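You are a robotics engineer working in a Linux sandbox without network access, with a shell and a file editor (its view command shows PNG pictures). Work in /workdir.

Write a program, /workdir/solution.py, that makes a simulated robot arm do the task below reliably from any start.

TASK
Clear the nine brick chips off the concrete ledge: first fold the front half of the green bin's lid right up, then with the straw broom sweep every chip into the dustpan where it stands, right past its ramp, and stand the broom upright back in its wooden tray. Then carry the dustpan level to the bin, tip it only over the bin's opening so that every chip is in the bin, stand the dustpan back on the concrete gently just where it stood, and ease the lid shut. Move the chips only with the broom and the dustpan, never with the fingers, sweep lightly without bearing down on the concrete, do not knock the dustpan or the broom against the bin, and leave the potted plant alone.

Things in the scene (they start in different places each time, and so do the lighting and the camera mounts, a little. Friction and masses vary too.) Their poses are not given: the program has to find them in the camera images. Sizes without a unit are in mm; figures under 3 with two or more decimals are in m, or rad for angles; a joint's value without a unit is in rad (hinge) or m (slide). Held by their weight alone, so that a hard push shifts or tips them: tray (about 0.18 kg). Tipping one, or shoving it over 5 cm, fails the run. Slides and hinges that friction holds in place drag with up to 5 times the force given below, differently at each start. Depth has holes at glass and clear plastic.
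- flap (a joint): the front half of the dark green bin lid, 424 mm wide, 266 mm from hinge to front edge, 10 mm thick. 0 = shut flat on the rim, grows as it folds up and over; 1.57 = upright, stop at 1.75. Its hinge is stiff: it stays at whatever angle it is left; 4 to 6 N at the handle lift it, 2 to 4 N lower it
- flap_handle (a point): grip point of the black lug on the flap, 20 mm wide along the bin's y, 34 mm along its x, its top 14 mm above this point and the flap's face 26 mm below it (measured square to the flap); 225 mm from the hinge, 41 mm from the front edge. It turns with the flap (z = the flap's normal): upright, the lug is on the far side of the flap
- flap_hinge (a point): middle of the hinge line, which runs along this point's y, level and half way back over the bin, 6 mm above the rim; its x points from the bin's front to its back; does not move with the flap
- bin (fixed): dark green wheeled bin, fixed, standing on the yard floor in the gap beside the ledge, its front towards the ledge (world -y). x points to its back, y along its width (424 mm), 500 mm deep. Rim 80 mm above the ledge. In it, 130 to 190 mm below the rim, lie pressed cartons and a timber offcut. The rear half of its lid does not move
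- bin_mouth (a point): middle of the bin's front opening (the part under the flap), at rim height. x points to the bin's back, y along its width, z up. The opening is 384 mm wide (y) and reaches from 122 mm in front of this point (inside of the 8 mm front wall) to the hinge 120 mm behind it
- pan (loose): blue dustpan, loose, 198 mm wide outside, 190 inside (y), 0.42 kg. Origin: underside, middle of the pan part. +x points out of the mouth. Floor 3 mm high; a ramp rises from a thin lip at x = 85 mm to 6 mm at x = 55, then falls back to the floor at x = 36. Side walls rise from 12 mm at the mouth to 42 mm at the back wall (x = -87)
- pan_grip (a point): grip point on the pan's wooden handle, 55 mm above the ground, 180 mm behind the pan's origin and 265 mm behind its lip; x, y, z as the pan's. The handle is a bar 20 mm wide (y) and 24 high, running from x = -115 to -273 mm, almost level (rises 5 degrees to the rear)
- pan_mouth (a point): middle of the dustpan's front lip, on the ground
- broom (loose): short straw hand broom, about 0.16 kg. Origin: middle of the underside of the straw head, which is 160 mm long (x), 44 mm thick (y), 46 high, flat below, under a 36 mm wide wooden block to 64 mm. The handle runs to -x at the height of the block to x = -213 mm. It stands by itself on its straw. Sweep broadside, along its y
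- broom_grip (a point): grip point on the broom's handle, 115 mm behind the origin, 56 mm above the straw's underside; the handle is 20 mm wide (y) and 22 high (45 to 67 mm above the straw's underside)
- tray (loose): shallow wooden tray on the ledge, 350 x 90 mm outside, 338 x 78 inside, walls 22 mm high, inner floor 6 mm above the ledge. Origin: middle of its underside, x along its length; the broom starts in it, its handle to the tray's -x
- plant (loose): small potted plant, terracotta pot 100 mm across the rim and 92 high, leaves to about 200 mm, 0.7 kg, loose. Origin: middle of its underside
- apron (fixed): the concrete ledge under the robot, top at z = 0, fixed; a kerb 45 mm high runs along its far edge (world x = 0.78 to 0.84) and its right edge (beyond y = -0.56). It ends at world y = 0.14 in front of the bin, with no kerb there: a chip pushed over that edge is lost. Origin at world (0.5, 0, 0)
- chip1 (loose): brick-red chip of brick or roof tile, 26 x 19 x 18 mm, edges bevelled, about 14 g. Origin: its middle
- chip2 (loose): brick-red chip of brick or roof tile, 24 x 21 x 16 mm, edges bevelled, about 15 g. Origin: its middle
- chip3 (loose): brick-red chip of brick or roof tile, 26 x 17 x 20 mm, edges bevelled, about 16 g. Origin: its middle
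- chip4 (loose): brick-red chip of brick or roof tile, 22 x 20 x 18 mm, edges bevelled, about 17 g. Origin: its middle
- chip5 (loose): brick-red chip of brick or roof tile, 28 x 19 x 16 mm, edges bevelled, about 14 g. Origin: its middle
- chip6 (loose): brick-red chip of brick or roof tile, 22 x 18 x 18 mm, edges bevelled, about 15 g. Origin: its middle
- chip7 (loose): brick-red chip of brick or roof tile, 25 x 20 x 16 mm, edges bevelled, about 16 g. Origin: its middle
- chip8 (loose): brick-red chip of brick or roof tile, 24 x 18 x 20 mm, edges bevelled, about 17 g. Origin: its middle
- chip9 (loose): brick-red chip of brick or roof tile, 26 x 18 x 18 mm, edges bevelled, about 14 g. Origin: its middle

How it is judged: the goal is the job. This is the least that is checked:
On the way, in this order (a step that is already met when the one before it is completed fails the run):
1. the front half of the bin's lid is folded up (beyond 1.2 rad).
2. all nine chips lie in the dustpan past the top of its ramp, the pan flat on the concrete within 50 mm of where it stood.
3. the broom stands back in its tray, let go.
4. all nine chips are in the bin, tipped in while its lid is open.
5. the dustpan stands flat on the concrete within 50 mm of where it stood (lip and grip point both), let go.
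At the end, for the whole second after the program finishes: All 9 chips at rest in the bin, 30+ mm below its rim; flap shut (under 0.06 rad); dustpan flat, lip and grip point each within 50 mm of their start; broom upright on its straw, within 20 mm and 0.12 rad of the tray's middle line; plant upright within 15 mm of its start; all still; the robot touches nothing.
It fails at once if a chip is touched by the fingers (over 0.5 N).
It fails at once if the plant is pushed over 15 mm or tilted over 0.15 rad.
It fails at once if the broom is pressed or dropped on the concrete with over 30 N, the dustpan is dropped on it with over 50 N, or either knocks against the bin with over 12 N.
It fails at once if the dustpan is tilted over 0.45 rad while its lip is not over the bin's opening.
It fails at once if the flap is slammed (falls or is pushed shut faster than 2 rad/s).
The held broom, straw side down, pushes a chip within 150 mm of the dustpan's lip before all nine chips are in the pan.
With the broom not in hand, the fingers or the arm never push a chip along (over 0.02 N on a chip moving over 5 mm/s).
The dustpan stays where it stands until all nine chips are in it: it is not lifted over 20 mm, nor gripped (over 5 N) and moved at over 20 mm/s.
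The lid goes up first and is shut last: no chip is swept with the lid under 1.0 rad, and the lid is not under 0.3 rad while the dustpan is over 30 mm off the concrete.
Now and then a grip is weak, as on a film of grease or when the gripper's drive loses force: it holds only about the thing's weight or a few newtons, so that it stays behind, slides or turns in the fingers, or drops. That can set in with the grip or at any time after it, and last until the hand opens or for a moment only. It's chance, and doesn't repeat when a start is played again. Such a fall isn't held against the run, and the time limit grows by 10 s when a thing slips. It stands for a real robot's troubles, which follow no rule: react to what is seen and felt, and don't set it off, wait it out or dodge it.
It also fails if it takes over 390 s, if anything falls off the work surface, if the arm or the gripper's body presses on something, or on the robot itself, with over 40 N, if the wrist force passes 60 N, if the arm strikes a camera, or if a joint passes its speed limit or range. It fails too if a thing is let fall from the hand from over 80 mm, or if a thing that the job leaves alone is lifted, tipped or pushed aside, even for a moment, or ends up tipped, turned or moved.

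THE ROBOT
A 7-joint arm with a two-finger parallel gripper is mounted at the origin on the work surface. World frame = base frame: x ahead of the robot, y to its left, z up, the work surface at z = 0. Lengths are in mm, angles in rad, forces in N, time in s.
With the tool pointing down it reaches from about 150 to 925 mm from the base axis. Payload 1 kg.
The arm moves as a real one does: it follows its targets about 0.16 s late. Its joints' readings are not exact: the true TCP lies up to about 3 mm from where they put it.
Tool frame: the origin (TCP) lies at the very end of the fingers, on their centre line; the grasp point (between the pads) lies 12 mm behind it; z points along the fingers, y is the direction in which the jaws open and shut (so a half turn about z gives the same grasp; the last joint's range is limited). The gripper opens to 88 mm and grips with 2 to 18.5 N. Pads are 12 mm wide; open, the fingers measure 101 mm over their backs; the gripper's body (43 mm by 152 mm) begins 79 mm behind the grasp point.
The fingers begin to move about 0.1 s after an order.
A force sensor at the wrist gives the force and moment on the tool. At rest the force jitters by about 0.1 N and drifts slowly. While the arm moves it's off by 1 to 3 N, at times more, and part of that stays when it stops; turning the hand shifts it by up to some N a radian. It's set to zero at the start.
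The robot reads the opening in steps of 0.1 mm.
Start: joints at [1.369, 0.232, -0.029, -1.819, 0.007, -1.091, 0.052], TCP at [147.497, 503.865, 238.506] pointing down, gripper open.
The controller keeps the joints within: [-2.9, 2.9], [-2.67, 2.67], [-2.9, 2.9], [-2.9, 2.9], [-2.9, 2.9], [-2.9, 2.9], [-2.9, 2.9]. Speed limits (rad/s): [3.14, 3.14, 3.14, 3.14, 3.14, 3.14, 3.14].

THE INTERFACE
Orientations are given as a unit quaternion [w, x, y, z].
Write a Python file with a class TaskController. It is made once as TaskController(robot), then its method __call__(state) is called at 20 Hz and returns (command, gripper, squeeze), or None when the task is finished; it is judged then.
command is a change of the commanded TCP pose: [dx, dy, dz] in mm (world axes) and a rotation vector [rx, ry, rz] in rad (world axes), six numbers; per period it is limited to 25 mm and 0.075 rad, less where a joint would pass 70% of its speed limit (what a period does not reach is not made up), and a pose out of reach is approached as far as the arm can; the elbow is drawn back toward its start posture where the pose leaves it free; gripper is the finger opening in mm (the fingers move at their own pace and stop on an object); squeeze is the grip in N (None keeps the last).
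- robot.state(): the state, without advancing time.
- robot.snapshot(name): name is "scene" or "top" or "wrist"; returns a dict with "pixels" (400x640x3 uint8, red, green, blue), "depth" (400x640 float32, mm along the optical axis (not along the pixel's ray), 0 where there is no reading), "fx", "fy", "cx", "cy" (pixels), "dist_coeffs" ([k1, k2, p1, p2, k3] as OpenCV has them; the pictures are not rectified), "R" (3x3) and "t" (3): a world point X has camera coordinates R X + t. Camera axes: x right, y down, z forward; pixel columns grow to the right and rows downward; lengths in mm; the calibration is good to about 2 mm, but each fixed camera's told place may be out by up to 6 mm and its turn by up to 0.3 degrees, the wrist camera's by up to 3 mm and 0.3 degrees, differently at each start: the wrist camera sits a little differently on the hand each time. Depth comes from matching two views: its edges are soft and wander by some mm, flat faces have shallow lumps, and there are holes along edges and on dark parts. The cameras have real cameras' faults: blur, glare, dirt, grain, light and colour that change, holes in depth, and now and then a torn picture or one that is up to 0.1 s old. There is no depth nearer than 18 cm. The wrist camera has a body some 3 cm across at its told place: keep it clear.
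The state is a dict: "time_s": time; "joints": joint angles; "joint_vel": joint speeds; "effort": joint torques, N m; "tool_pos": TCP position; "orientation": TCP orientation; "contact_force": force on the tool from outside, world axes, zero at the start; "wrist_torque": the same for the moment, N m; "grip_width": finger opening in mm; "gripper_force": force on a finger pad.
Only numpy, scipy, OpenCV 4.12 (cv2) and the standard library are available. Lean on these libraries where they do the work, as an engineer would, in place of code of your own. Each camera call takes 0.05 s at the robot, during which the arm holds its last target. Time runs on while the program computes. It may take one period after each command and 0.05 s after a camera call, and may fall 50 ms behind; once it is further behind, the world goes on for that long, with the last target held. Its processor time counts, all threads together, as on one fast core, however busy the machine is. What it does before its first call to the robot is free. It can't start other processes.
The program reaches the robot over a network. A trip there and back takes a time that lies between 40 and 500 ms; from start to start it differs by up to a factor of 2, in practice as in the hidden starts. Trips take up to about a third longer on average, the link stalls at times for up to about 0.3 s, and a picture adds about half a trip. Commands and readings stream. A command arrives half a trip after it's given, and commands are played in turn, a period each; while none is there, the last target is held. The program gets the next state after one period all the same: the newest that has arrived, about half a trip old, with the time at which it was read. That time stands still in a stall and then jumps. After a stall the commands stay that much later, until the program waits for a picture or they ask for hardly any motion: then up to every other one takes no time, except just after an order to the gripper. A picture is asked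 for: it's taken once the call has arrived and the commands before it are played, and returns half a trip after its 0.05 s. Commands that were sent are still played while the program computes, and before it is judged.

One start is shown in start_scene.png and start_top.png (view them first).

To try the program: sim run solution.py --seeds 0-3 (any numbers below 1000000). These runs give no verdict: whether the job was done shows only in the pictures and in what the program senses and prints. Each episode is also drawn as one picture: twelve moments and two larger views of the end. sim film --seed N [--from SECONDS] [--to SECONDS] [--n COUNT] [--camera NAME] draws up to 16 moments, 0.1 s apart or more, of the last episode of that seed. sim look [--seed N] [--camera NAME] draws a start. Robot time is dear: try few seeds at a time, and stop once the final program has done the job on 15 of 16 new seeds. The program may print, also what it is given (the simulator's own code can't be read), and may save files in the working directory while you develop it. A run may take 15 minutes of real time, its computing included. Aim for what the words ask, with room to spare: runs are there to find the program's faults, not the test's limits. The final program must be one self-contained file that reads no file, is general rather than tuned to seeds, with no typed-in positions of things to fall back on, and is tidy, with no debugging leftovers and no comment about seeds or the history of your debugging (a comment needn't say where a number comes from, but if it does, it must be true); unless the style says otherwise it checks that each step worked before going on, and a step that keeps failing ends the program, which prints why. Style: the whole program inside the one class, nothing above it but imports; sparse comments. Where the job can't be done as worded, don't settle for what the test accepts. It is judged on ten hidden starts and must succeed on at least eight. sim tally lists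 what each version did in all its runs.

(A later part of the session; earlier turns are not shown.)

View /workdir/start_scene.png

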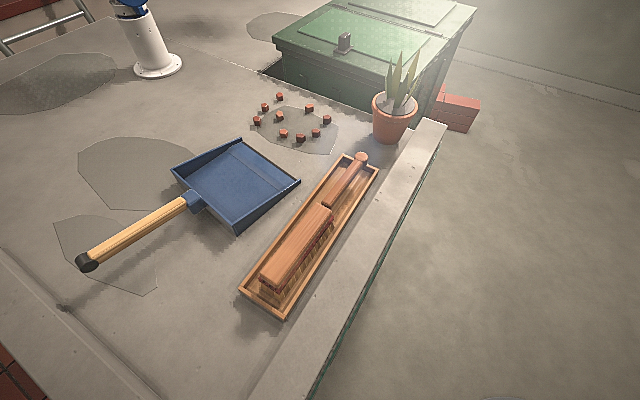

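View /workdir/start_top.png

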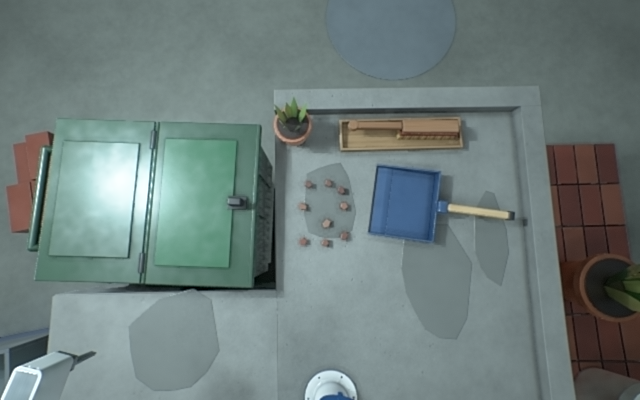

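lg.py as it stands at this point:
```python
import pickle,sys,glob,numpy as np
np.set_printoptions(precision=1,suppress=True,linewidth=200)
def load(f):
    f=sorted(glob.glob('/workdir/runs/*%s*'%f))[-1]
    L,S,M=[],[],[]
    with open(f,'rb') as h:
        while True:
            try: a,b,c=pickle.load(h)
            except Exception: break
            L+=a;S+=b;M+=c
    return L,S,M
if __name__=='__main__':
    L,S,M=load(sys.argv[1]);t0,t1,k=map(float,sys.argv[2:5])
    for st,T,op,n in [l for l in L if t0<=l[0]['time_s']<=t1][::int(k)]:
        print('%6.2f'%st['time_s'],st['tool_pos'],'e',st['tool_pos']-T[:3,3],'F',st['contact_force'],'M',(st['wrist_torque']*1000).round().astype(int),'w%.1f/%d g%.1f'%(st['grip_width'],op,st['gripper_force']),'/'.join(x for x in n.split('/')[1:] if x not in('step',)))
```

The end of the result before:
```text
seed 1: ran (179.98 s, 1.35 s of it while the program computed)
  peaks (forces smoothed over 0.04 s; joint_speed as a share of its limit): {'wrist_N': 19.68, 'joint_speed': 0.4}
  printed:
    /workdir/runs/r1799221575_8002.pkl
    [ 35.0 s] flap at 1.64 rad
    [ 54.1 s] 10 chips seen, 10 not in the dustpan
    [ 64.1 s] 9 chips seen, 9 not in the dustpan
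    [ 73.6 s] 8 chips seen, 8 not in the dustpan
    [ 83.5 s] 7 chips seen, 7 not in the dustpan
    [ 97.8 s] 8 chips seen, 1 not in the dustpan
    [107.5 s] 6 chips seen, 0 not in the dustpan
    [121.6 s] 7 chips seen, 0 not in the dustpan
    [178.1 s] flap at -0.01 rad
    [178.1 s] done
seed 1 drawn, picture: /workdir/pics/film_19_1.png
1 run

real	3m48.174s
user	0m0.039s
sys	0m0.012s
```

View /workdir/pics/film_19_1.png

```bash
cd /workdir; python3 lg.py 8002 84 160 8 | cut -c1-175; cat > sh.py <<'E'
from lg import *
import cv2
L,S,M=load(sys.argv[1]);t0,t1=map(float,sys.argv[2:4]);names=sys.argv[4].split(',') if len(sys.argv)>4 else ['top','scene','wrist']
ims=[]
for d in S:
    if t0<=d['st']['time_s']<=t1 and d['name'] in names:
        im=d['pixels'][...,::-1].copy()
        if d['name']=='top': im=cv2.resize(im[70:320,130:530],(640,400))
        if d['name']=='scene': im=cv2.resize(im[10:310,20:500],(640,400))
        cv2.putText(im,'%s %.1f'%(d['name'],d['st']['time_s']),(5,20),0,.7,(0,255,255),2);ims.append(im)
ims=ims[:16];n=3 if len(ims)<=12 else 4
ims+=[np.zeros_like(ims[0])]*(-len(ims)%n)
im=np.vstack([np.hstack(ims[i:i+n]) for i in range(0,len(ims),n)])
cv2.imwrite(sys.argv[5] if len(sys.argv)>5 else 'v.png',im if n==3 else cv2.resize(im,None,fx=.75,fy=.75,interpolation=cv2.INTER_AREA))
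E
python3 sh.py 8002 50 110 top v.png; python3 sh.py 8002 119 180 top,scene,wrist w.png
```

View /workdir/v.png

View /workdir/w.png

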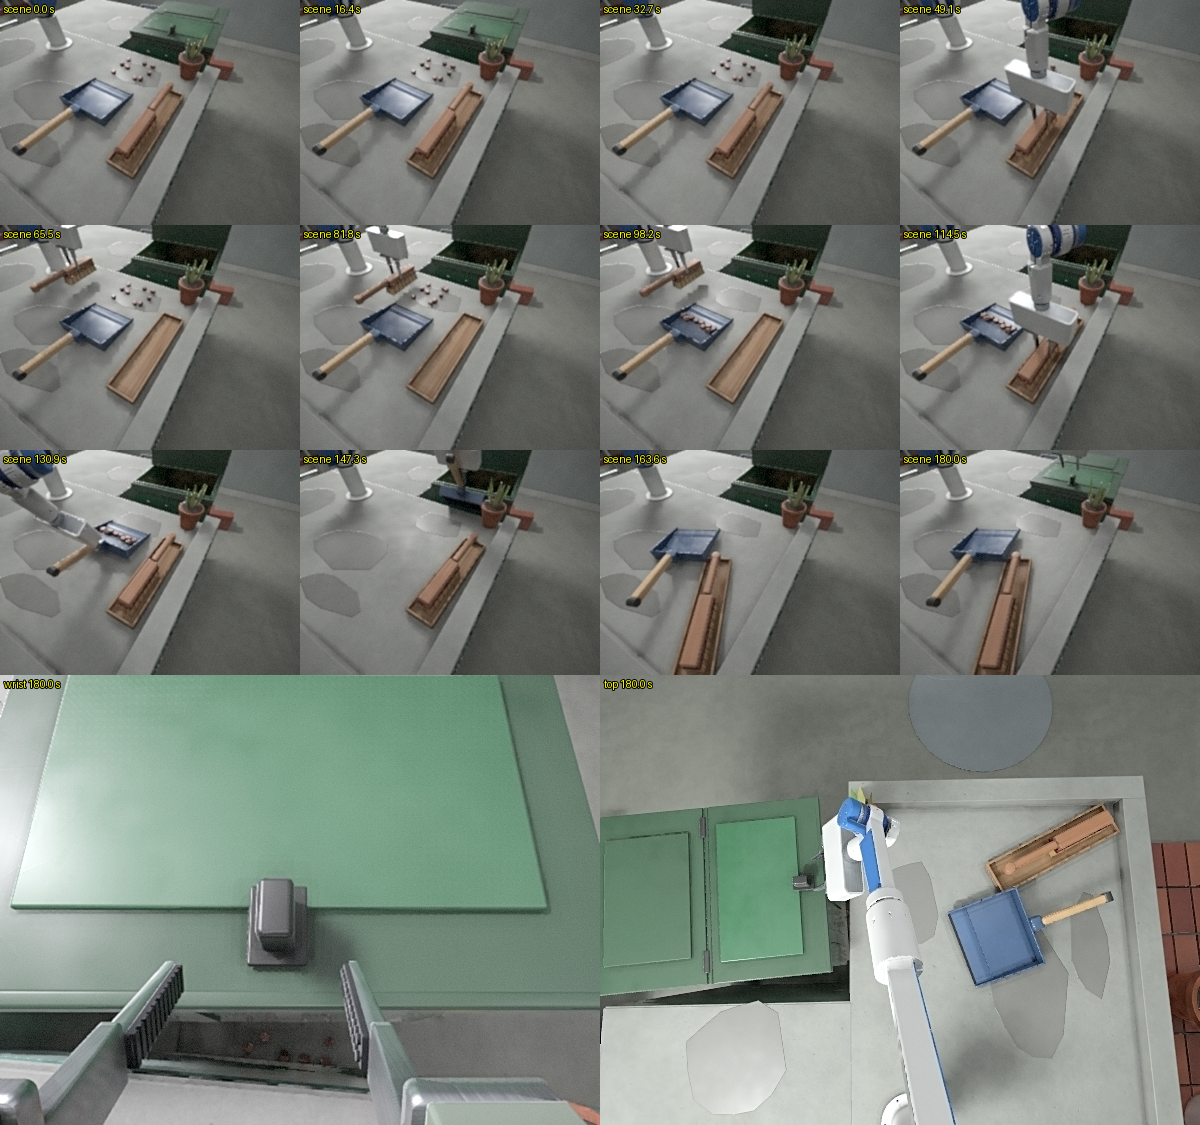

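```text
 84.52 [230.1 -63.2  93. ] e [-2.5 -2.   0. ] F [ 0.3  0.4 -1.7] M [-10   2  -6] w35.9/0 g14.0 sweep/sweep_in/stroke/carry/move/follow
 84.90 [230.4 -62.5  93. ] e [-44.5 -33.8  -0.6] F [ 0.4 -0.3 -0.9] M [-2 -6  7] w35.9/0 g14.0 sweep/sweep_in/stroke/carry/move/follow
 85.32 [264.5 -36.6  93.6] e [-65.8 -50.3  -0.7] F [ 0.1 -0.  -0.6] M [-7  2 -3] w35.9/0 g14.0 sweep/sweep_in/stroke/carry/move/follow
 85.72 [321.    6.1  94.4] e [-64.6 -50.   -0.6] F [-1.9 -0.1 -0.5] M [-4  2  0] w35.9/0 g14.0 sweep/sweep_in/stroke/carry/move/follow
 86.12 [375.9  49.5  95. ] e [-64.1 -48.3  -0.7] F [ 0.2 -0.2 -1.5] M [-3  4  8] w35.9/0 g14.0 sweep/sweep_in/stroke/carry/move/follow
 86.52 [429.1  90.5  95.6] e [-29.1 -21.2   0.8] F [ 1.1  0.3 -2.3] M [ 19 -18  -1] w35.9/0 g14.0 sweep/sweep_in/stroke/carry/move/follow
 86.92 [456.7 111.6  95.2] e [-1.5 -0.1 19.7] F [-0.9  0.1 -1.5] M [11 -4  0] w35.9/0 g14.0 sweep/sweep_in/stroke/carry/move/follow
 87.32 [458.7 111.6  80.4] e [ 0.5 -0.2 26.1] F [-0.2  0.9 -1.1] M [ 2 -1 -2] w35.9/0 g14.0 sweep/sweep_in/stroke/carry/move/follow
 87.72 [458.1 111.7  56.9] e [0.1 4.5 4.9] F [-0.8  0.2 -1.4] M [ 0  3 -7] w35.9/0 g14.0 sweep/sweep_in/stroke/glide/follow
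 88.12 [458.2 109.   51.9] e [ 0.4 20.6 -0.1] F [-0.6  0.3 -0.9] M [11  4  6] w35.9/0 g14.0 sweep/sweep_in/stroke/glide/follow
 88.51 [457.8  92.4  51.7] e [ 0.4 23.7 -0.3] F [-0.1  0.5 -0.3] M [17 10 11] w35.9/0 g14.0 sweep/sweep_in/stroke/glide/follow
 88.91 [457.6  73.1  52. ] e [ 0.5 24.1 -0. ] F [-0.5  1.  -1. ] M [27 -2  7] w35.9/0 g14.0 sweep/sweep_in/stroke/glide/follow
 89.32 [457.3  53.3  52. ] e [ 0.5 24.  -0. ] F [-0.7  0.2 -0.8] M [ 56 -12   4] w35.9/0 g14.0 sweep/sweep_in/stroke/glide/follow
 89.72 [457.   32.9  52. ] e [ 0.5 23.4  0. ] F [-0.8  0.1 -1.1] M [69  7  4] w35.9/0 g14.0 sweep/sweep_in/stroke/glide/follow
 90.12 [456.7  13.2  52. ] e [ 0.5 23.4  0. ] F [-1. -0. -2.] M [72 13 11] w35.9/0 g14.0 sweep/sweep_in/stroke/glide/follow
 90.51 [456.4  -5.7  52. ] e [ 0.5 24.2  0. ] F [-0.5  0.3 -1.5] M [87 -2  8] w35.9/0 g14.0 sweep/sweep_in/stroke/glide/follow
 90.90 [455.7 -24.9  52. ] e [ 0.2 24.6  0. ] F [-0.3  0.3 -1.5] M [110   3  14] w35.9/0 g14.0 sweep/sweep_in/stroke/glide/follow
 91.32 [455.6 -45.6  52.5] e [ 0.4 23.7  0.5] F [-0.9  0.4 -1.5] M [112   2  15] w35.9/0 g14.0 sweep/sweep_in/stroke/glide/follow
 91.71 [455.3 -65.1  52.1] e [ 0.4 23.8  0.1] F [-0.7  0.5 -1. ] M [ 97 -12  11] w35.9/0 g14.0 sweep/sweep_in/stroke/glide/follow
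 92.12 [454.9 -85.7  52. ] e [ 0.3 23.  -1.1] F [ 0.2  1.1 -1.6] M [140   6  -3] w35.9/0 g14.0 sweep/sweep_in/stroke/glide/follow
 92.52 [ 454.8 -104.2   52.7] e [ 0.5 24.1 -3.4] F [-0.9  1.3 -0.8] M [334 -20  50] w35.9/0 g14.0 sweep/sweep_in/stroke/glide/follow
 92.92 [ 454.3 -125.    55.6] e [ 0.3 23.1 -1.9] F [-0.2  1.1 -1.2] M [193   1  23] w35.9/0 g14.0 sweep/sweep_in/stroke/glide/follow
 93.33 [ 454.1 -144.5   57.5] e [ 0.4 23.3 -0. ] F [-0.1  0.5 -2. ] M [178   7  24] w35.9/0 g14.0 sweep/sweep_in/stroke/glide/follow
 93.72 [ 453.8 -164.1   57.5] e [ 0.4 18.8 -0. ] F [-0.4  1.  -0.9] M [196   8  33] w35.9/0 g14.0 sweep/sweep_in/stroke/glide/follow
 94.12 [ 453.5 -181.    57.5] e [ 0.  -1.9 -1.7] F [-0.2  0.6 -1. ] M [172  -4  10] w35.9/0 g14.0 sweep/sweep_in/stroke/glide/carry/move/follow
 94.53 [ 453.9 -182.2   58.2] e [ 0.3 -6.4 -5.3] F [-0.7 -0.2 -1. ] M [ 4 -3 -5] w35.9/0 g14.0 sweep/sweep_in/stroke/carry/move/follow
 94.92 [ 453.5 -176.    61.7] e [ -0.   -0.3 -26.9] F [-0.2 -0.1 -1.6] M [-12   2   3] w35.9/0 g14.0 sweep/sweep_in/stroke/carry/move/follow
 95.31 [ 453.6 -175.3   82.6] e [  3.9  -2.1 -13.3] F [-1.2  0.6 -1.5] M [ 4  9 -9] w35.9/0 g14.0 sweep/park/carry/move/follow
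 95.71 [ 453.4 -175.1   96.4] e [ 38.2 -25.    1. ] F [-0.2  0.1 -1.6] M [-14  -6  -1] w35.9/0 g14.0 sweep/park/carry/move/follow
 96.12 [ 424.4 -155.5   95.8] e [ 50.1 -32.7   1.2] F [-1.1  0.  -0.9] M [-5 -8  7] w35.9/0 g14.0 sweep/park/carry/move/follow
 96.52 [ 383.7 -128.4   95.2] e [ 50.3 -32.8   1.4] F [-1.1 -0.3 -2.1] M [-9 -6  7] w35.9/0 g14.0 sweep/park/carry/move/follow
 96.92 [ 342.6 -102.1   94.6] e [ 48.1 -32.5   1.4] F [-0.3 -0.5 -0.4] M [ -3 -10  -4] w35.9/0 g14.0 sweep/park/carry/move/follow
 97.33 [301.6 -74.8  93.9] e [ 16.7 -11.6   0.9] F [-0.7 -0.1 -2.5] M [11 -2 -2] w35.9/0 g14.0 sweep/park/settle/rest
 97.72 [285.9 -63.4  93.4] e [ 1.  -0.2  0.4] F [ 0.1  0.2 -1.4] M [-6  5 -9] w35.9/0 g14.0 sweep/park/settle/rest
 99.07 [285.  -63.2  93. ] e [25.7 -2.8 -0.6] F [ 0.5 -0.2 -1.4] M [-1 -4 -2] w35.9/0 g14.0 sweep/gather/stroke/carry/move/follow
 99.47 [267.8 -61.4  93.4] e [81.6 -8.9 -2.1] F [ 1.6  0.4 -0.8] M [  1 -49  -1] w35.9/0 g14.0 sweep/gather/stroke/carry/move/follow
 99.88 [196.9 -53.6  95.5] e [29.1 -3.   1.8] F [ 0.1 -1.3 -0.5] M [11 14 -3] w35.9/0 g14.0 sweep/gather/stroke/carry/move/follow
100.26 [169.  -50.6  95.3] e [ 1.1 -0.  22.9] F [ 0.3  0.8 -1. ] M [15 10  2] w35.9/0 g14.0 sweep/gather/stroke/carry/move/follow
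100.67 [168.1 -50.6  77.5] e [ 0.2 -0.  24.3] F [-0.   0.1 -0.8] M [-14  16  -5] w35.9/0 g14.0 sweep/gather/stroke/carry/move/follow
101.05 [167.8 -50.6  56.4] e [-7.9  0.1  4.4] F [ 0.4 -0.5 -1.1] M [ 3 -8 -4] w35.9/0 g14.0 sweep/gather/stroke/glide/carry/move/follow
101.46 [171.2 -50.5  51.8] e [-27.6   0.7  -0.2] F [ 0.1 -0.5 -1.6] M [  6  11 -13] w35.9/0 g14.0 sweep/gather/stroke/glide/carry/move/follow
101.88 [194.6 -51.1  52. ] e [-27.9   0.6   0. ] F [ 0.3  0.2 -0.9] M [ 0  9 -1] w35.9/0 g14.0 sweep/gather/stroke/glide/carry/move/follow
102.28 [218.4 -51.6  52. ] e [-27.7   0.6   0. ] F [ 0.2 -0.1 -1.2] M [ 6 -5  7] w35.9/0 g14.0 sweep/gather/stroke/glide/carry/move/follow
102.67 [241.4 -52.1  52. ] e [-28.4   0.6   0. ] F [-0.4  0.7 -1.1] M [-3  4  2] w35.9/0 g14.0 sweep/gather/stroke/glide/carry/move/follow
103.08 [265.5 -52.6  52. ] e [-27.9   0.6   0. ] F [ 0.5  0.  -0.5] M [ 3 -7 -8] w35.9/0 g14.0 sweep/gather/stroke/glide/carry/move/follow
103.47 [289.  -53.3  52. ] e [-28.    0.4   0. ] F [ 0.2  0.6 -1.1] M [-3  0 -9] w35.9/0 g14.0 sweep/gather/stroke/glide/carry/move/follow
103.87 [312.  -54.1  52.1] e [-28.6   0.    0.1] F [ 0.3  1.1 -0.9] M [13 -1 -8] w35.9/0 g14.0 sweep/gather/stroke/glide/carry/move/follow
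104.28 [336.8 -54.1  52. ] e [-21.9   0.4   0. ] F [-0.3  0.9 -0.8] M [ 4  9 -1] w35.9/0 g14.0 sweep/gather/stroke/glide/carry/move/follow
104.66 [356.1 -54.4  52. ] e [-0.2  0.1 -1.2] F [ 0.3 -0.1 -1.1] M [ 12 -29  -4] w35.9/0 g14.0 sweep/gather/stroke/glide/carry/move/follow
105.08 [358.9 -53.8  52.5] e [ 5.1  0.6 -4.7] F [ 0.7  0.8 -1.4] M [ -3 -25  -2] w35.9/0 g14.0 sweep/gather/stroke/carry/move/follow
105.47 [353.7 -54.3  55.2] e [ -0.2   0.2 -29.7] F [ 0.3  0.5 -1.5] M [-12  -5  -4] w35.9/0 g14.0 sweep/gather/stroke/carry/move/follow
105.88 [353.8 -54.4  79.3] e [  3.6   0.3 -16.6] F [ 0.7  0.9 -0.2] M [ 6 -5  0] w35.9/0 g14.0 sweep/park/carry/move/follow
106.28 [353.5 -54.6  95.9] e [61.6  4.1  1.4] F [ 0.6  0.4 -1.6] M [ -7 -57  -2] w35.9/0 g14.0 sweep/park/carry/move/follow
106.67 [305.4 -58.   95. ] e [71.8  4.8  1.9] F [ 0.1  0.8 -1. ] M [ -8 -13  -2] w35.9/0 g14.0 sweep/park/carry/move/follow
107.08 [240.7 -62.   93.5] e [10.7  1.   0.5] F [ 0.2 -0.2 -1.3] M [-4 24  2] w35.9/0 g14.0 sweep/park/settle/rest
107.45 [230.7 -63.   93.1] e [0.7 0.  0.1] F [ 0.4  0.  -1.4] M [  0  -5 -11] w35.9/0 g14.0 sweep/park/settle/rest
108.77 [230.1 -63.   93. ] e [-31.6   5.3  -2. ] F [ 0.6 -0.1 -0.9] M [ 4 -5 -9] w35.9/0 g14.0 sweep/carry/move/follow
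109.16 [252.8 -66.8  94.7] e [-65.2  11.1  -4. ] F [-0.4  0.9 -1. ] M [ 5 10 10] w35.9/0 g14.0 sweep/carry/move/follow
109.57 [309.5 -75.3  98.2] e [-64.8  12.2  -4.1] F [-0.6  0.  -2.4] M [  1  -9 -10] w35.9/0 g14.0 sweep/carry/move/follow
109.97 [365.6 -85.5 101.8] e [-65.1  11.5  -4.2] F [-0.1 -2.2 -1.1] M [-5 -2  0] w35.9/0 g14.0 sweep/carry/move/follow
110.37 [420.9 -94.8 105.2] e [-41.5   7.6  -2.8] F [-1.  -1.7 -0.6] M [-9 -2 -2] w35.9/0 g14.0 sweep/carry/move/follow
110.77 [ 459.8 -101.1  107.4] e [-36.6  24.2  -0.7] F [-0.9  0.1 -0.6] M [  9 -22   0] w35.9/0 g14.0 sweep/carry/move/follow
111.17 [ 487.8 -117.4  108.1] e [-69.   48.5  -0.3] F [-0.2 -0.8 -1.7] M [ 9 17 -6] w35.9/0 g14.0 sweep/carry/move/follow
111.57 [ 547.  -157.2  108.1] e [-70.3  49.5  -0.6] F [-0.2  0.3 -1.2] M [ 2 10 -1] w35.9/0 g14.0 sweep/carry/move/follow
111.95 [ 604.9 -196.   108. ] e [-72.7  51.3  -0.8] F [0.1 0.7 0.7] M [  2  -9 -14] w35.9/0 g14.0 sweep/carry/move/follow
112.37 [ 667.9 -238.3  108. ] e [-43.7  32.   -1. ] F [ 0.4  0.5 -1. ] M [ -1  -7 -14] w35.9/0 g14.0 sweep/carry/move/follow
112.77 [ 708.2 -268.4  108. ] e [-3.4  1.8 15.3] F [-0.3  0.9 -1. ] M [-10 -25 -26] w35.9/0 g14.0 sweep/carry/move/follow
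113.15 [ 712.4 -270.2   99.4] e [ 0.8  0.  32.9] F [-1.   1.4 -1.7] M [  6   7 -21] w35.9/0 g14.0 sweep/carry/move/follow
113.57 [ 711.6 -270.2   70.4] e [-0.1  0.   9.5] F [-0.6  0.7 -1. ] M [  8  -2 -17] w35.9/0 g14.0 sweep/carry/move/follow
113.94 [ 711.5 -270.2   60.6] e [-0.1 -0.   5.4] F [-0.9  1.1 -1. ] M [  7   3 -17] w35.9/0 g14.0 sweep/carry/move/follow
114.37 [ 711.6 -270.2   55.9] e [-0.  -0.   1.9] F [-0.9  1.1 -0.6] M [ 13   0 -15] w35.9/0 g14.0 sweep/settle/rest
114.76 [ 711.7 -270.3   54.1] e [ 0.1 -0.   0.1] F [-0.8  1.  -0.8] M [  6  13 -14] w35.9/70 g14.0 sweep/fingers
115.17 [ 712.2 -270.6   54.9] e [ 0.6 -0.4  0.9] F [-1.   0.8  0.6] M [  5   0 -16] w51.6/70 g0.0 sweep/fingers
115.55 [ 711.8 -270.3   54.1] e [ 0.1 -0.1  0.1] F [-0.5  0.7  0.6] M [ -1  10 -16] w70.0/70 g0.0 sweep/fingers
115.95 [ 711.7 -270.2   54. ] e [  0.1  -0.  -41. ] F [-0.5  0.8  0.5] M [ -6   8 -12] w70.0/70 g0.0 sweep/rise_to/move/follow
116.36 [ 711.  -270.    81.6] e [ -0.6   0.2 -86.4] F [-1.9  0.4 -1.5] M [ -1  -4 -19] w70.0/70 g0.0 sweep/rise_to/move/follow
116.77 [ 712.  -270.3  155. ] e [  0.9  -0.2 -45.1] F [0.4 0.3 0.9] M [  1  12 -14] w70.0/70 g0.0 empty_pan/move/follow
117.16 [ 711.8 -270.3  197.9] e [22.1 -3.2 -7.7] F [-0.9  1.2  0.1] M [  9  -2 -15] w70.0/70 g0.0 empty_pan/move/follow
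117.57 [ 695.7 -268.1  204.4] e [38.  -5.4 -9.5] F [-0.9  0.1 -0.2] M [-6  5  1] w70.0/70 g0.0 empty_pan/move/follow
117.96 [ 664.9 -263.9  212.7] e [39.1 -5.7 -9.5] F [-0.7  0.8 -0. ] M [-4  1 -4] w70.0/70 g0.0 empty_pan/move/follow
118.37 [ 632.2 -259.3  221.3] e [38.5 -5.6 -9.2] F [0.4 0.6 0.7] M [0 1 2] w70.0/70 g0.0 empty_pan/move/follow
118.78 [ 599.6 -254.8  229.8] e [37.8 -5.6 -9. ] F [-0.5  1.3 -0.3] M [-8  2  7] w70.0/70 g0.0 empty_pan/move/follow
119.16 [ 568.9 -250.7  237.8] e [39.1 -5.9 -9.2] F [0.4 1.4 0.7] M [8 4 6] w70.0/70 g0.0 empty_pan/move/follow
119.58 [ 539.6 -246.6  245.7] e [41.8 -6.4 -9.6] F [ 0.   0.3 -0.1] M [-4  5 -4] w70.0/70 g0.0 empty_pan/move/follow
119.97 [ 515.6 -243.1  251.7] e [35.8 -5.4 -8.3] F [ 1.7 -0.4  1.7] M [  9  -1 -10] w70.0/70 g0.0 empty_pan/move/follow
120.36 [ 488.1 -237.6  259.3] e [ 8.3  0.1 -0.7] F [ 0.3 -0.1  0.8] M [21 -8 -6] w70.0/70 g0.0 empty_pan/look/settle/rest
120.77 [ 479.7 -237.8  260.6] e [-0.1 -0.1  0.6] F [ 0.9 -0.1  0.4] M [ 1 -5 -1] w70.0/70 g0.0 empty_pan/look/settle/rest
122.58 [ 479.9 -237.7  260. ] e [ 0.1 -0.   0. ] F [0.3 0.4 0.5] M [-2 -1  2] w70.0/60 g0.0 empty_pan/fingers
123.01 [ 479.9 -237.8  260. ] e [ 0.1 -0.   0. ] F [0.6 0.5 0.6] M [  3  -8 -11] w60.8/60 g0.0 empty_pan/fingers
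123.40 [ 480.  -237.7  260. ] e [ 0.2  8.9 11.6] F [0.5 0.2 0.7] M [ 4 -7 -2] w60.0/60 g0.0 empty_pan/move/follow
123.79 [ 480.7 -241.1  254.4] e [ 1.3 57.2 73.1] F [ 1.3  0.2 -0.2] M [ 12  -7 -10] w60.0/60 g0.0 empty_pan/move/follow
124.19 [ 480.5 -285.9  196.8] e [ 1.4 66.7 86.2] F [ 1.8 -0.   0.3] M [-33  -5  -5] w60.0/60 g0.0 empty_pan/move/follow
124.59 [ 478.7 -343.5  123.4] e [-0.3 21.2 32.7] F [0.8 0.4 0.5] M [-117   -3   -4] w60.0/60 g0.0 empty_pan/carry/move/follow
125.00 [ 478.8 -365.1   92.5] e [ -0.3 -11.4  24.6] F [ 0.2 -0.2 -0.3] M [-141    6   -7] w60.0/60 g0.0 empty_pan/carry/move/follow
125.41 [ 478.9 -356.5   72.5] e [ -0.3 -14.6  29.1] F [0.1 0.1 0.2] M [-128   10  -10] w60.0/60 g0.0 empty_pan/carry/move/follow
125.78 [ 479.2 -344.2   48.4] e [-0.  -4.4  9.2] F [0.4 0.2 0.5] M [-135    3  -15] w60.0/60 g0.0 empty_pan/grip/settle/rest
126.19 [ 479.5 -339.9   39.5] e [ 0.3 -0.   0.3] F [ 0.3 -0.2  0.4] M [-135   -5   -9] w60.0/60 g0.0 empty_pan/grip/settle/rest
126.60 [ 479.8 -339.2   39.3] e [0.6 0.6 0.1] F [ 0.3 -0.2  0.6] M [-141    3    4] w60.0/0 g0.0 empty_pan/grip/fingers
127.00 [ 478.7 -339.6   39.2] e [-0.5  0.2  0. ] F [-0.6  0.1  2.5] M [ 56 204 149] w19.9/0 g18.5 empty_pan/grip/fingers
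127.40 [ 478.8 -339.7   39.2] e [-0.5  0.2 -6.2] F [-2.1  1.2  3.5] M [280 494 316] w19.9/0 g18.5 empty_pan/carry/move/follow
127.79 [ 478.9 -339.4   40.7] e [ -0.4   0.5 -18.8] F [ 0.5 -0.3 -4. ] M [-628   99  165] w19.9/0 g18.5 empty_pan/carry/move/follow
128.20 [ 479.5 -339.3   56.7] e [ 0.3  0.5 -7.5] F [ 0.9  1.  -5. ] M [-618   21   22] w19.9/0 g18.5 empty_pan/settle/rest
128.60 [ 479.4 -339.8   64. ] e [ 0.2  0.  -0.2] F [ 0.3  0.6 -4.6] M [-665   10    0] w19.9/0 g18.5 empty_pan/settle/rest
129.85 [ 479.4 -339.8   64.2] e [ -9.5 -24.6   0. ] F [ 0.2  0.6 -4.6] M [-671  -23   -7] w19.9/0 g18.5 empty_pan/carry/move/follow
130.24 [ 486.1 -323.4   64.6] e [-19.8 -51.8   0.5] F [ 0.2 -1.6 -3.8] M [-850   77   70] w19.9/0 g18.5 empty_pan/carry/move/follow
130.65 [ 503.7 -277.7   64.3] e [-19.2 -49.8   0.1] F [-0.2 -1.  -3.5] M [-812   39   79] w19.9/0 g18.5 empty_pan/carry/move/follow
131.04 [ 520.  -235.9   64.2] e [-20.  -51.8   0. ] F [-0.6 -0.7 -3.7] M [-795   30   81] w19.9/0 g18.5 empty_pan/carry/move/follow
131.45 [ 537.3 -191.4   64.2] e [-19.7 -50.9   0. ] F [-0.9  0.4 -3.7] M [-785    6   84] w19.9/0 g18.5 empty_pan/carry/move/follow
131.85 [ 554.  -148.6   64.2] e [-20.1 -51.8   0. ] F [-0.9 -1.3 -3.5] M [-782    0   82] w19.9/0 g18.5 empty_pan/carry/move/follow
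132.25 [ 570.8 -104.8   64.2] e [-17.7 -44.9  -0. ] F [-0.2 -0.5 -3.6] M [-760  -44   68] w19.9/0 g18.5 empty_pan/carry/move/follow
132.63 [586.  -65.4  64.8] e [-4.1 -9.6 -6.5] F [ 0.2 -1.5 -3.8] M [-796  -25   61] w19.9/0 g18.5 empty_pan/carry/move/follow
133.04 [589.7 -54.1  66.9] e [ -0.4   1.7 -33.2] F [ 0.   0.6 -5.1] M [-657   54   29] w19.9/0 g18.5 empty_pan/carry/move/follow
133.43 [590.4 -55.8  92.6] e [  0.2   0.  -37.6] F [-0.2  1.5 -4.9] M [-776  -72   -2] w19.9/0 g20.5 empty_pan/carry/move/follow
133.67 [590.2 -55.9 110.8] e [  0.1  -0.1 -36.4] F [ 0.8  0.8 -5.2] M [-795  -78   10] w19.9/0 g20.7 empty_pan/carry/move/follow
134.24 [589.8 -55.7 141.1] e [-0.3  0.1 -6.1] F [-0.4 -0.3 -5.6] M [-813  -68   15] w19.9/0 g20.3 empty_pan/settle/rest
134.65 [590.4 -55.2 147.5] e [ 0.3 -0.1  0.3] F [ 0.2  0.7 -3.8] M [-349   -4    8] w19.9/0 g20.3 empty_pan/carry/move/follow
136.05 [590.3 -56.  147.5] e [  2.8 -31.4   0.3] F [-0.2 -0.3 -2.7] M [-393    0   19] w19.9/0 g19.4 empty_pan/carry/move/follow
136.46 [589.5 -37.1 147.8] e [  5.9 -57.8   0.6] F [ 0.8 -4.8  3.1] M [-795   70  -14] w19.9/0 g19.5 empty_pan/carry/move/follow
136.86 [583.3  11.5 145.9] e [  3.5 -54.6  -1.3] F [ 0.9 -0.7 -4.5] M [-814   13  -15] w19.9/0 g19.6 empty_pan/carry/move/follow
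137.26 [580.3  57.4 146.8] e [  3.7 -47.   -0.4] F [-0.4 -0.4 -4.2] M [-820  175   69] w19.9/0 g19.5 empty_pan/carry/move/follow
137.67 [578.4  90.  146.4] e [  2.3 -20.4  -8.4] F [-0.4 -7.9 -4.3] M [-3217    65  -193] w19.9/0 g20.0 empty_pan/follow
138.04 [577.3 101.1 149.2] e [  2.1 -20.2 -35.5] F [ 1.8 -7.  -6.6] M [-3302  -537  -380] w19.9/0 g19.7 empty_pan/follow
138.46 [573.9 122.1 177.2] e [  0.2 -16.5 -36.3] F [ 0.8 -1.1 -4.8] M [-361  -44   -7] w19.9/0 g19.7 empty_pan/follow
138.87 [571.9 139.4 206.9] e [  0.1 -22.1 -31.8] F [ 1.1 -0.5 -4.9] M [-102  -23  -12] w19.9/0 g19.4 empty_pan/follow
139.26 [569.9 160.9 233.6] e [  0.5 -28.2 -26. ] F [ 1.3  1.8 -4.8] M [133   9  -5] w19.9/0 g19.3 empty_pan/follow
139.68 [567.3 188.9 256.1] e [  0.5 -31.9 -19.1] F [ 0.3  1.9 -3.7] M [404  25  -9] w19.9/0 g19.2 empty_pan/follow
140.07 [564.5 220.  272.2] e [  0.4 -32.1 -12. ] F [-0.   0.2 -3.8] M [625  39  -3] w19.9/0 g19.3 empty_pan/follow
140.46 [561.8 251.6 281.6] e [-1.8 -6.  -3.6] F [ 0.5  2.  -3.3] M [902  74  -8] w19.9/0 g19.3 empty_pan/wait
140.83 [563.3 257.9 285. ] e [-0.3  0.3 -0.3] F [ 0.5  0.7 -3.7] M [908  64   6] w19.9/0 g19.3 empty_pan/wait
141.27 [563.7 257.5 285.3] e [ 0.  -0.2  0.1] F [ 0.4  0.7 -3.8] M [910  64  -6] w19.9/0 g19.3 empty_pan/wait
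141.67 [563.7 257.7 285.3] e [0.1 0.  0. ] F [ 0.3  0.7 -3.8] M [903  60   1] w19.9/0 g19.3 empty_pan/wait
142.93 [563.7 257.6 285.3] e [-1.2 15.3  3.3] F [ 0.3  0.8 -3.7] M [913  63  -5] w19.9/0 g19.3 empty_pan/follow
143.34 [564.6 248.1 281.9] e [-4.  48.8 16.5] F [-0.1  0.6 -4.5] M [835  71  -3] w19.9/0 g19.2 empty_pan/follow
143.74 [568.2 204.6 268.5] e [-3.5 42.6 29.3] F [ 1.   1.7 -3.6] M [595  26  -1] w19.9/0 g19.2 empty_pan/follow
144.14 [571.2 164.8 244.3] e [-2.9 31.9 39. ] F [ 0.7 -0.  -3.7] M [265   9  -5] w19.9/0 g19.2 empty_pan/follow
144.53 [573.3 134.4 212.8] e [-2.5 20.7 47.1] F [-0.2 -1.4 -4.9] M [-60  -9  -4] w19.9/0 g19.2 empty_pan/follow
144.94 [575.2 112.5 174.1] e [-1.1  3.9 26.9] F [-0.6 -0.2 -3.6] M [-386  -35    1] w19.9/0 g19.2 empty_pan/settle/rest
145.30 [576.6 101.2 150. ] e [ 0.3 -7.4  2.8] F [-0.6 -5.5 -1. ] M [-1689   261   340] w19.9/0 g19.2 empty_pan/settle/rest
145.72 [576.8  99.7 148.3] e [ 0.6 -9.   1.1] F [-1.7 -7.5  1.9] M [-2151   555   526] w19.9/0 g19.3 empty_pan/settle/rest
146.10 [576.9  99.6 147.8] e [ 0.7 -9.   0.6] F [-2.  -7.5  3. ] M [-2046   561   510] w19.9/0 g19.3 empty_pan/settle/rest
147.46 [576.9  99.6 147.8] e [-0.  -0.1  0.6] F [-2.4 -7.5  3.6] M [-2006   576   532] w19.9/0 g19.3 empty_pan/carry/move/follow
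147.79 [577.   98.9 147.7] e [-4.4 51.   0.5] F [-0.3 -2.9 -3.1] M [-1475   246   299] w19.9/0 g19.2 empty_pan/carry/move/follow
148.23 [579.9  64.  147.3] e [-6.3 73.3  0.1] F [-0.1  1.5 -3.4] M [-51  71 -86] w19.9/0 g19.2 empty_pan/carry/move/follow
148.66 [585.7   1.5 147.4] e [-4.2 54.6  0.2] F [ 1.   1.5 -2.8] M [  62   34 -112] w19.9/0 g18.9 empty_pan/carry/move/follow
149.06 [589.7 -48.8 147.3] e [-0.4  7.  12.2] F [ 1.3  0.9 -2.4] M [ -71 -140   47] w19.9/0 g18.8 empty_pan/carry/move/follow
149.44 [591.6 -59.8 142. ] e [ 1.4 -4.  43.2] F [-0.8 -4.6  2.5] M [-489  244  181] w19.9/0 g19.1 empty_pan/carry/move/follow
149.84 [590.3 -55.7 106.9] e [ 0.2  0.1 39.3] F [ 0.9 -2.1 -0.3] M [-356  -69  -47] w19.8/0 g21.2 empty_pan/carry/move/follow
150.25 [589.8 -54.9  72.1] e [ 4.7 13.6  7.9] F [ 0.3 -1.9 -1. ] M [-327  -30  -18] w19.8/0 g22.5 empty_pan/carry/move/follow
150.64 [587.7 -59.   63.9] e [22.9 61.2 -0.3] F [ 0.2  1.5 -1.7] M [ 140 -149 -163] w19.8/0 g22.4 empty_pan/carry/move/follow
151.07 [ 568.2 -110.5   63.6] e [24.7 63.9 -0.6] F [ 0.2  2.7 -2.3] M [ 131 -114   21] w19.8/0 g22.3 empty_pan/carry/move/follow
151.42 [ 548.8 -158.3   64.6] e [26.6 70.3  0.4] F [ 1.7  2.4 -2.7] M [113 -69  50] w19.8/0 g22.2 empty_pan/carry/move/follow
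151.85 [ 526.7 -217.1   64.5] e [25.9 65.8  0.3] F [ 0.1  3.1 -1.1] M [283 -52  75] w19.8/0 g22.2 empty_pan/carry/move/follow
152.26 [ 503.1 -268.8   62.4] e [21.5 63.2 -1.8] F [-0.4  5.8 -4.1] M [438 407 679] w20.8/0 g22.1 empty_pan/carry/move/follow
152.66 [ 480.9 -317.5   61.2] e [ 2.6 23.  -1.8] F [-3.4  9.7 -4.9] M [ 966  720 1215] w25.2/0 g29.9 empty_pan/carry/move/follow
153.03 [ 475.  -339.4   62. ] e [-3.2  1.1  5.6] F [-0.9  2.4 -1.3] M [-222  266  381] w28.8/0 g16.3 empty_pan/carry/move/follow
153.47 [ 478.3 -344.4   59.3] e [ 0.1 -4.  10.3] F [-1.3 -3.2  5.3] M [-242  462  340] w28.2/0 g14.9 empty_pan/carry/move/follow
153.86 [ 480.1 -347.1   55.7] e [ 1.8 -6.6 14.1] F [-0.1 -6.3 15.1] M [ 95 538 521] w28.0/0 g18.4 empty_pan/carry/move/follow
154.27 [ 482.6 -350.6   50.1] e [  4.4 -10.1  10.9] F [ 2.1 -9.4 17.4] M [-323   76  356] w27.9/0 g19.5 empty_pan/settle/rest
154.62 [ 478.9 -343.5   41.3] e [ 0.6 -3.   2.1] F [-0.3 -3.2  7. ] M [-212  202  219] w25.0/0 g16.8 empty_pan/settle/rest
155.06 [ 478.8 -343.2   41. ] e [ 0.6 -2.7  1.8] F [-1.2 -2.9  7.3] M [-87 425 280] w24.9/0 g16.3 empty_pan/settle/rest
155.45 [ 478.9 -343.3   40.8] e [ 0.6 -2.8  1.6] F [-1.1 -3.5  7.6] M [-73 442 282] w24.9/0 g16.2 empty_pan/settle/rest
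155.86 [ 478.9 -343.4   40.7] e [ 0.7 -2.9  1.5] F [-1.4 -3.4  7.8] M [-32 457 279] w24.9/60 g16.1 empty_pan/fingers
156.25 [ 478.7 -339.3   38.7] e [ 0.5  1.1 -0.5] F [0.2 0.1 0.3] M [-134    5   -9] w55.6/60 g0.0 empty_pan/fingers
156.65 [ 478.4 -339.7   38.6] e [ 0.1  2.4 -4. ] F [0.6 0.2 0.2] M [-144    5   -6] w60.0/60 g0.0 empty_pan/move/follow
157.03 [ 477.7 -340.1   39.1] e [ -0.1  27.  -55.2] F [ 0.5  0.3 -0.4] M [-148    6    2] w60.0/60 g0.0 empty_pan/move/follow
157.45 [ 478.5 -361.3   82.3] e [  0.7  13.9 -34.5] F [-0.3  0.4 -0.8] M [-140   11    1] w60.0/60 g0.0 shut_lid/rise_to/move/follow
157.85 [ 477.5 -374.8  112.8] e [ -0.2   0.4 -36.2] F [ 0.2  0.4 -0.4] M [-153   -3   -1] w60.0/60 g0.0 shut_lid/rise_to/move/follow
158.26 [ 478.1 -375.5  145.3] e [ -4.1 -42.  -19.4] F [ 0.4  0.1 -0.4] M [-130    2   -2] w60.0/60 g0.0 shut_lid/move/follow
158.66 [ 480.3 -350.4  159.3] e [ -12.1 -112.3  -38.8] F [-0.3  0.2  0.3] M [-109    0  -11] w60.0/60 g0.0 shut_lid/move/follow
159.06 [ 486.1 -297.4  177.4] e [ -16.6 -154.8  -54.1] F [ 0.1 -0.9  0.2] M [-125    5    2] w60.0/60 g0.0 shut_lid/move/follow
159.45 [ 496.4 -203.9  210.4] e [ -16.5 -156.8  -54.5] F [1.1 0.1 1. ] M [-108   -1  -23] w60.0/60 g0.0 shut_lid/move/follow
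159.84 [ 506.2 -110.5  243.1] e [ -16.9 -158.8  -55.3] F [-0.8  0.6  0.4] M [-80   2  -6] w60.0/60 g0.0 shut_lid/move/follow
```

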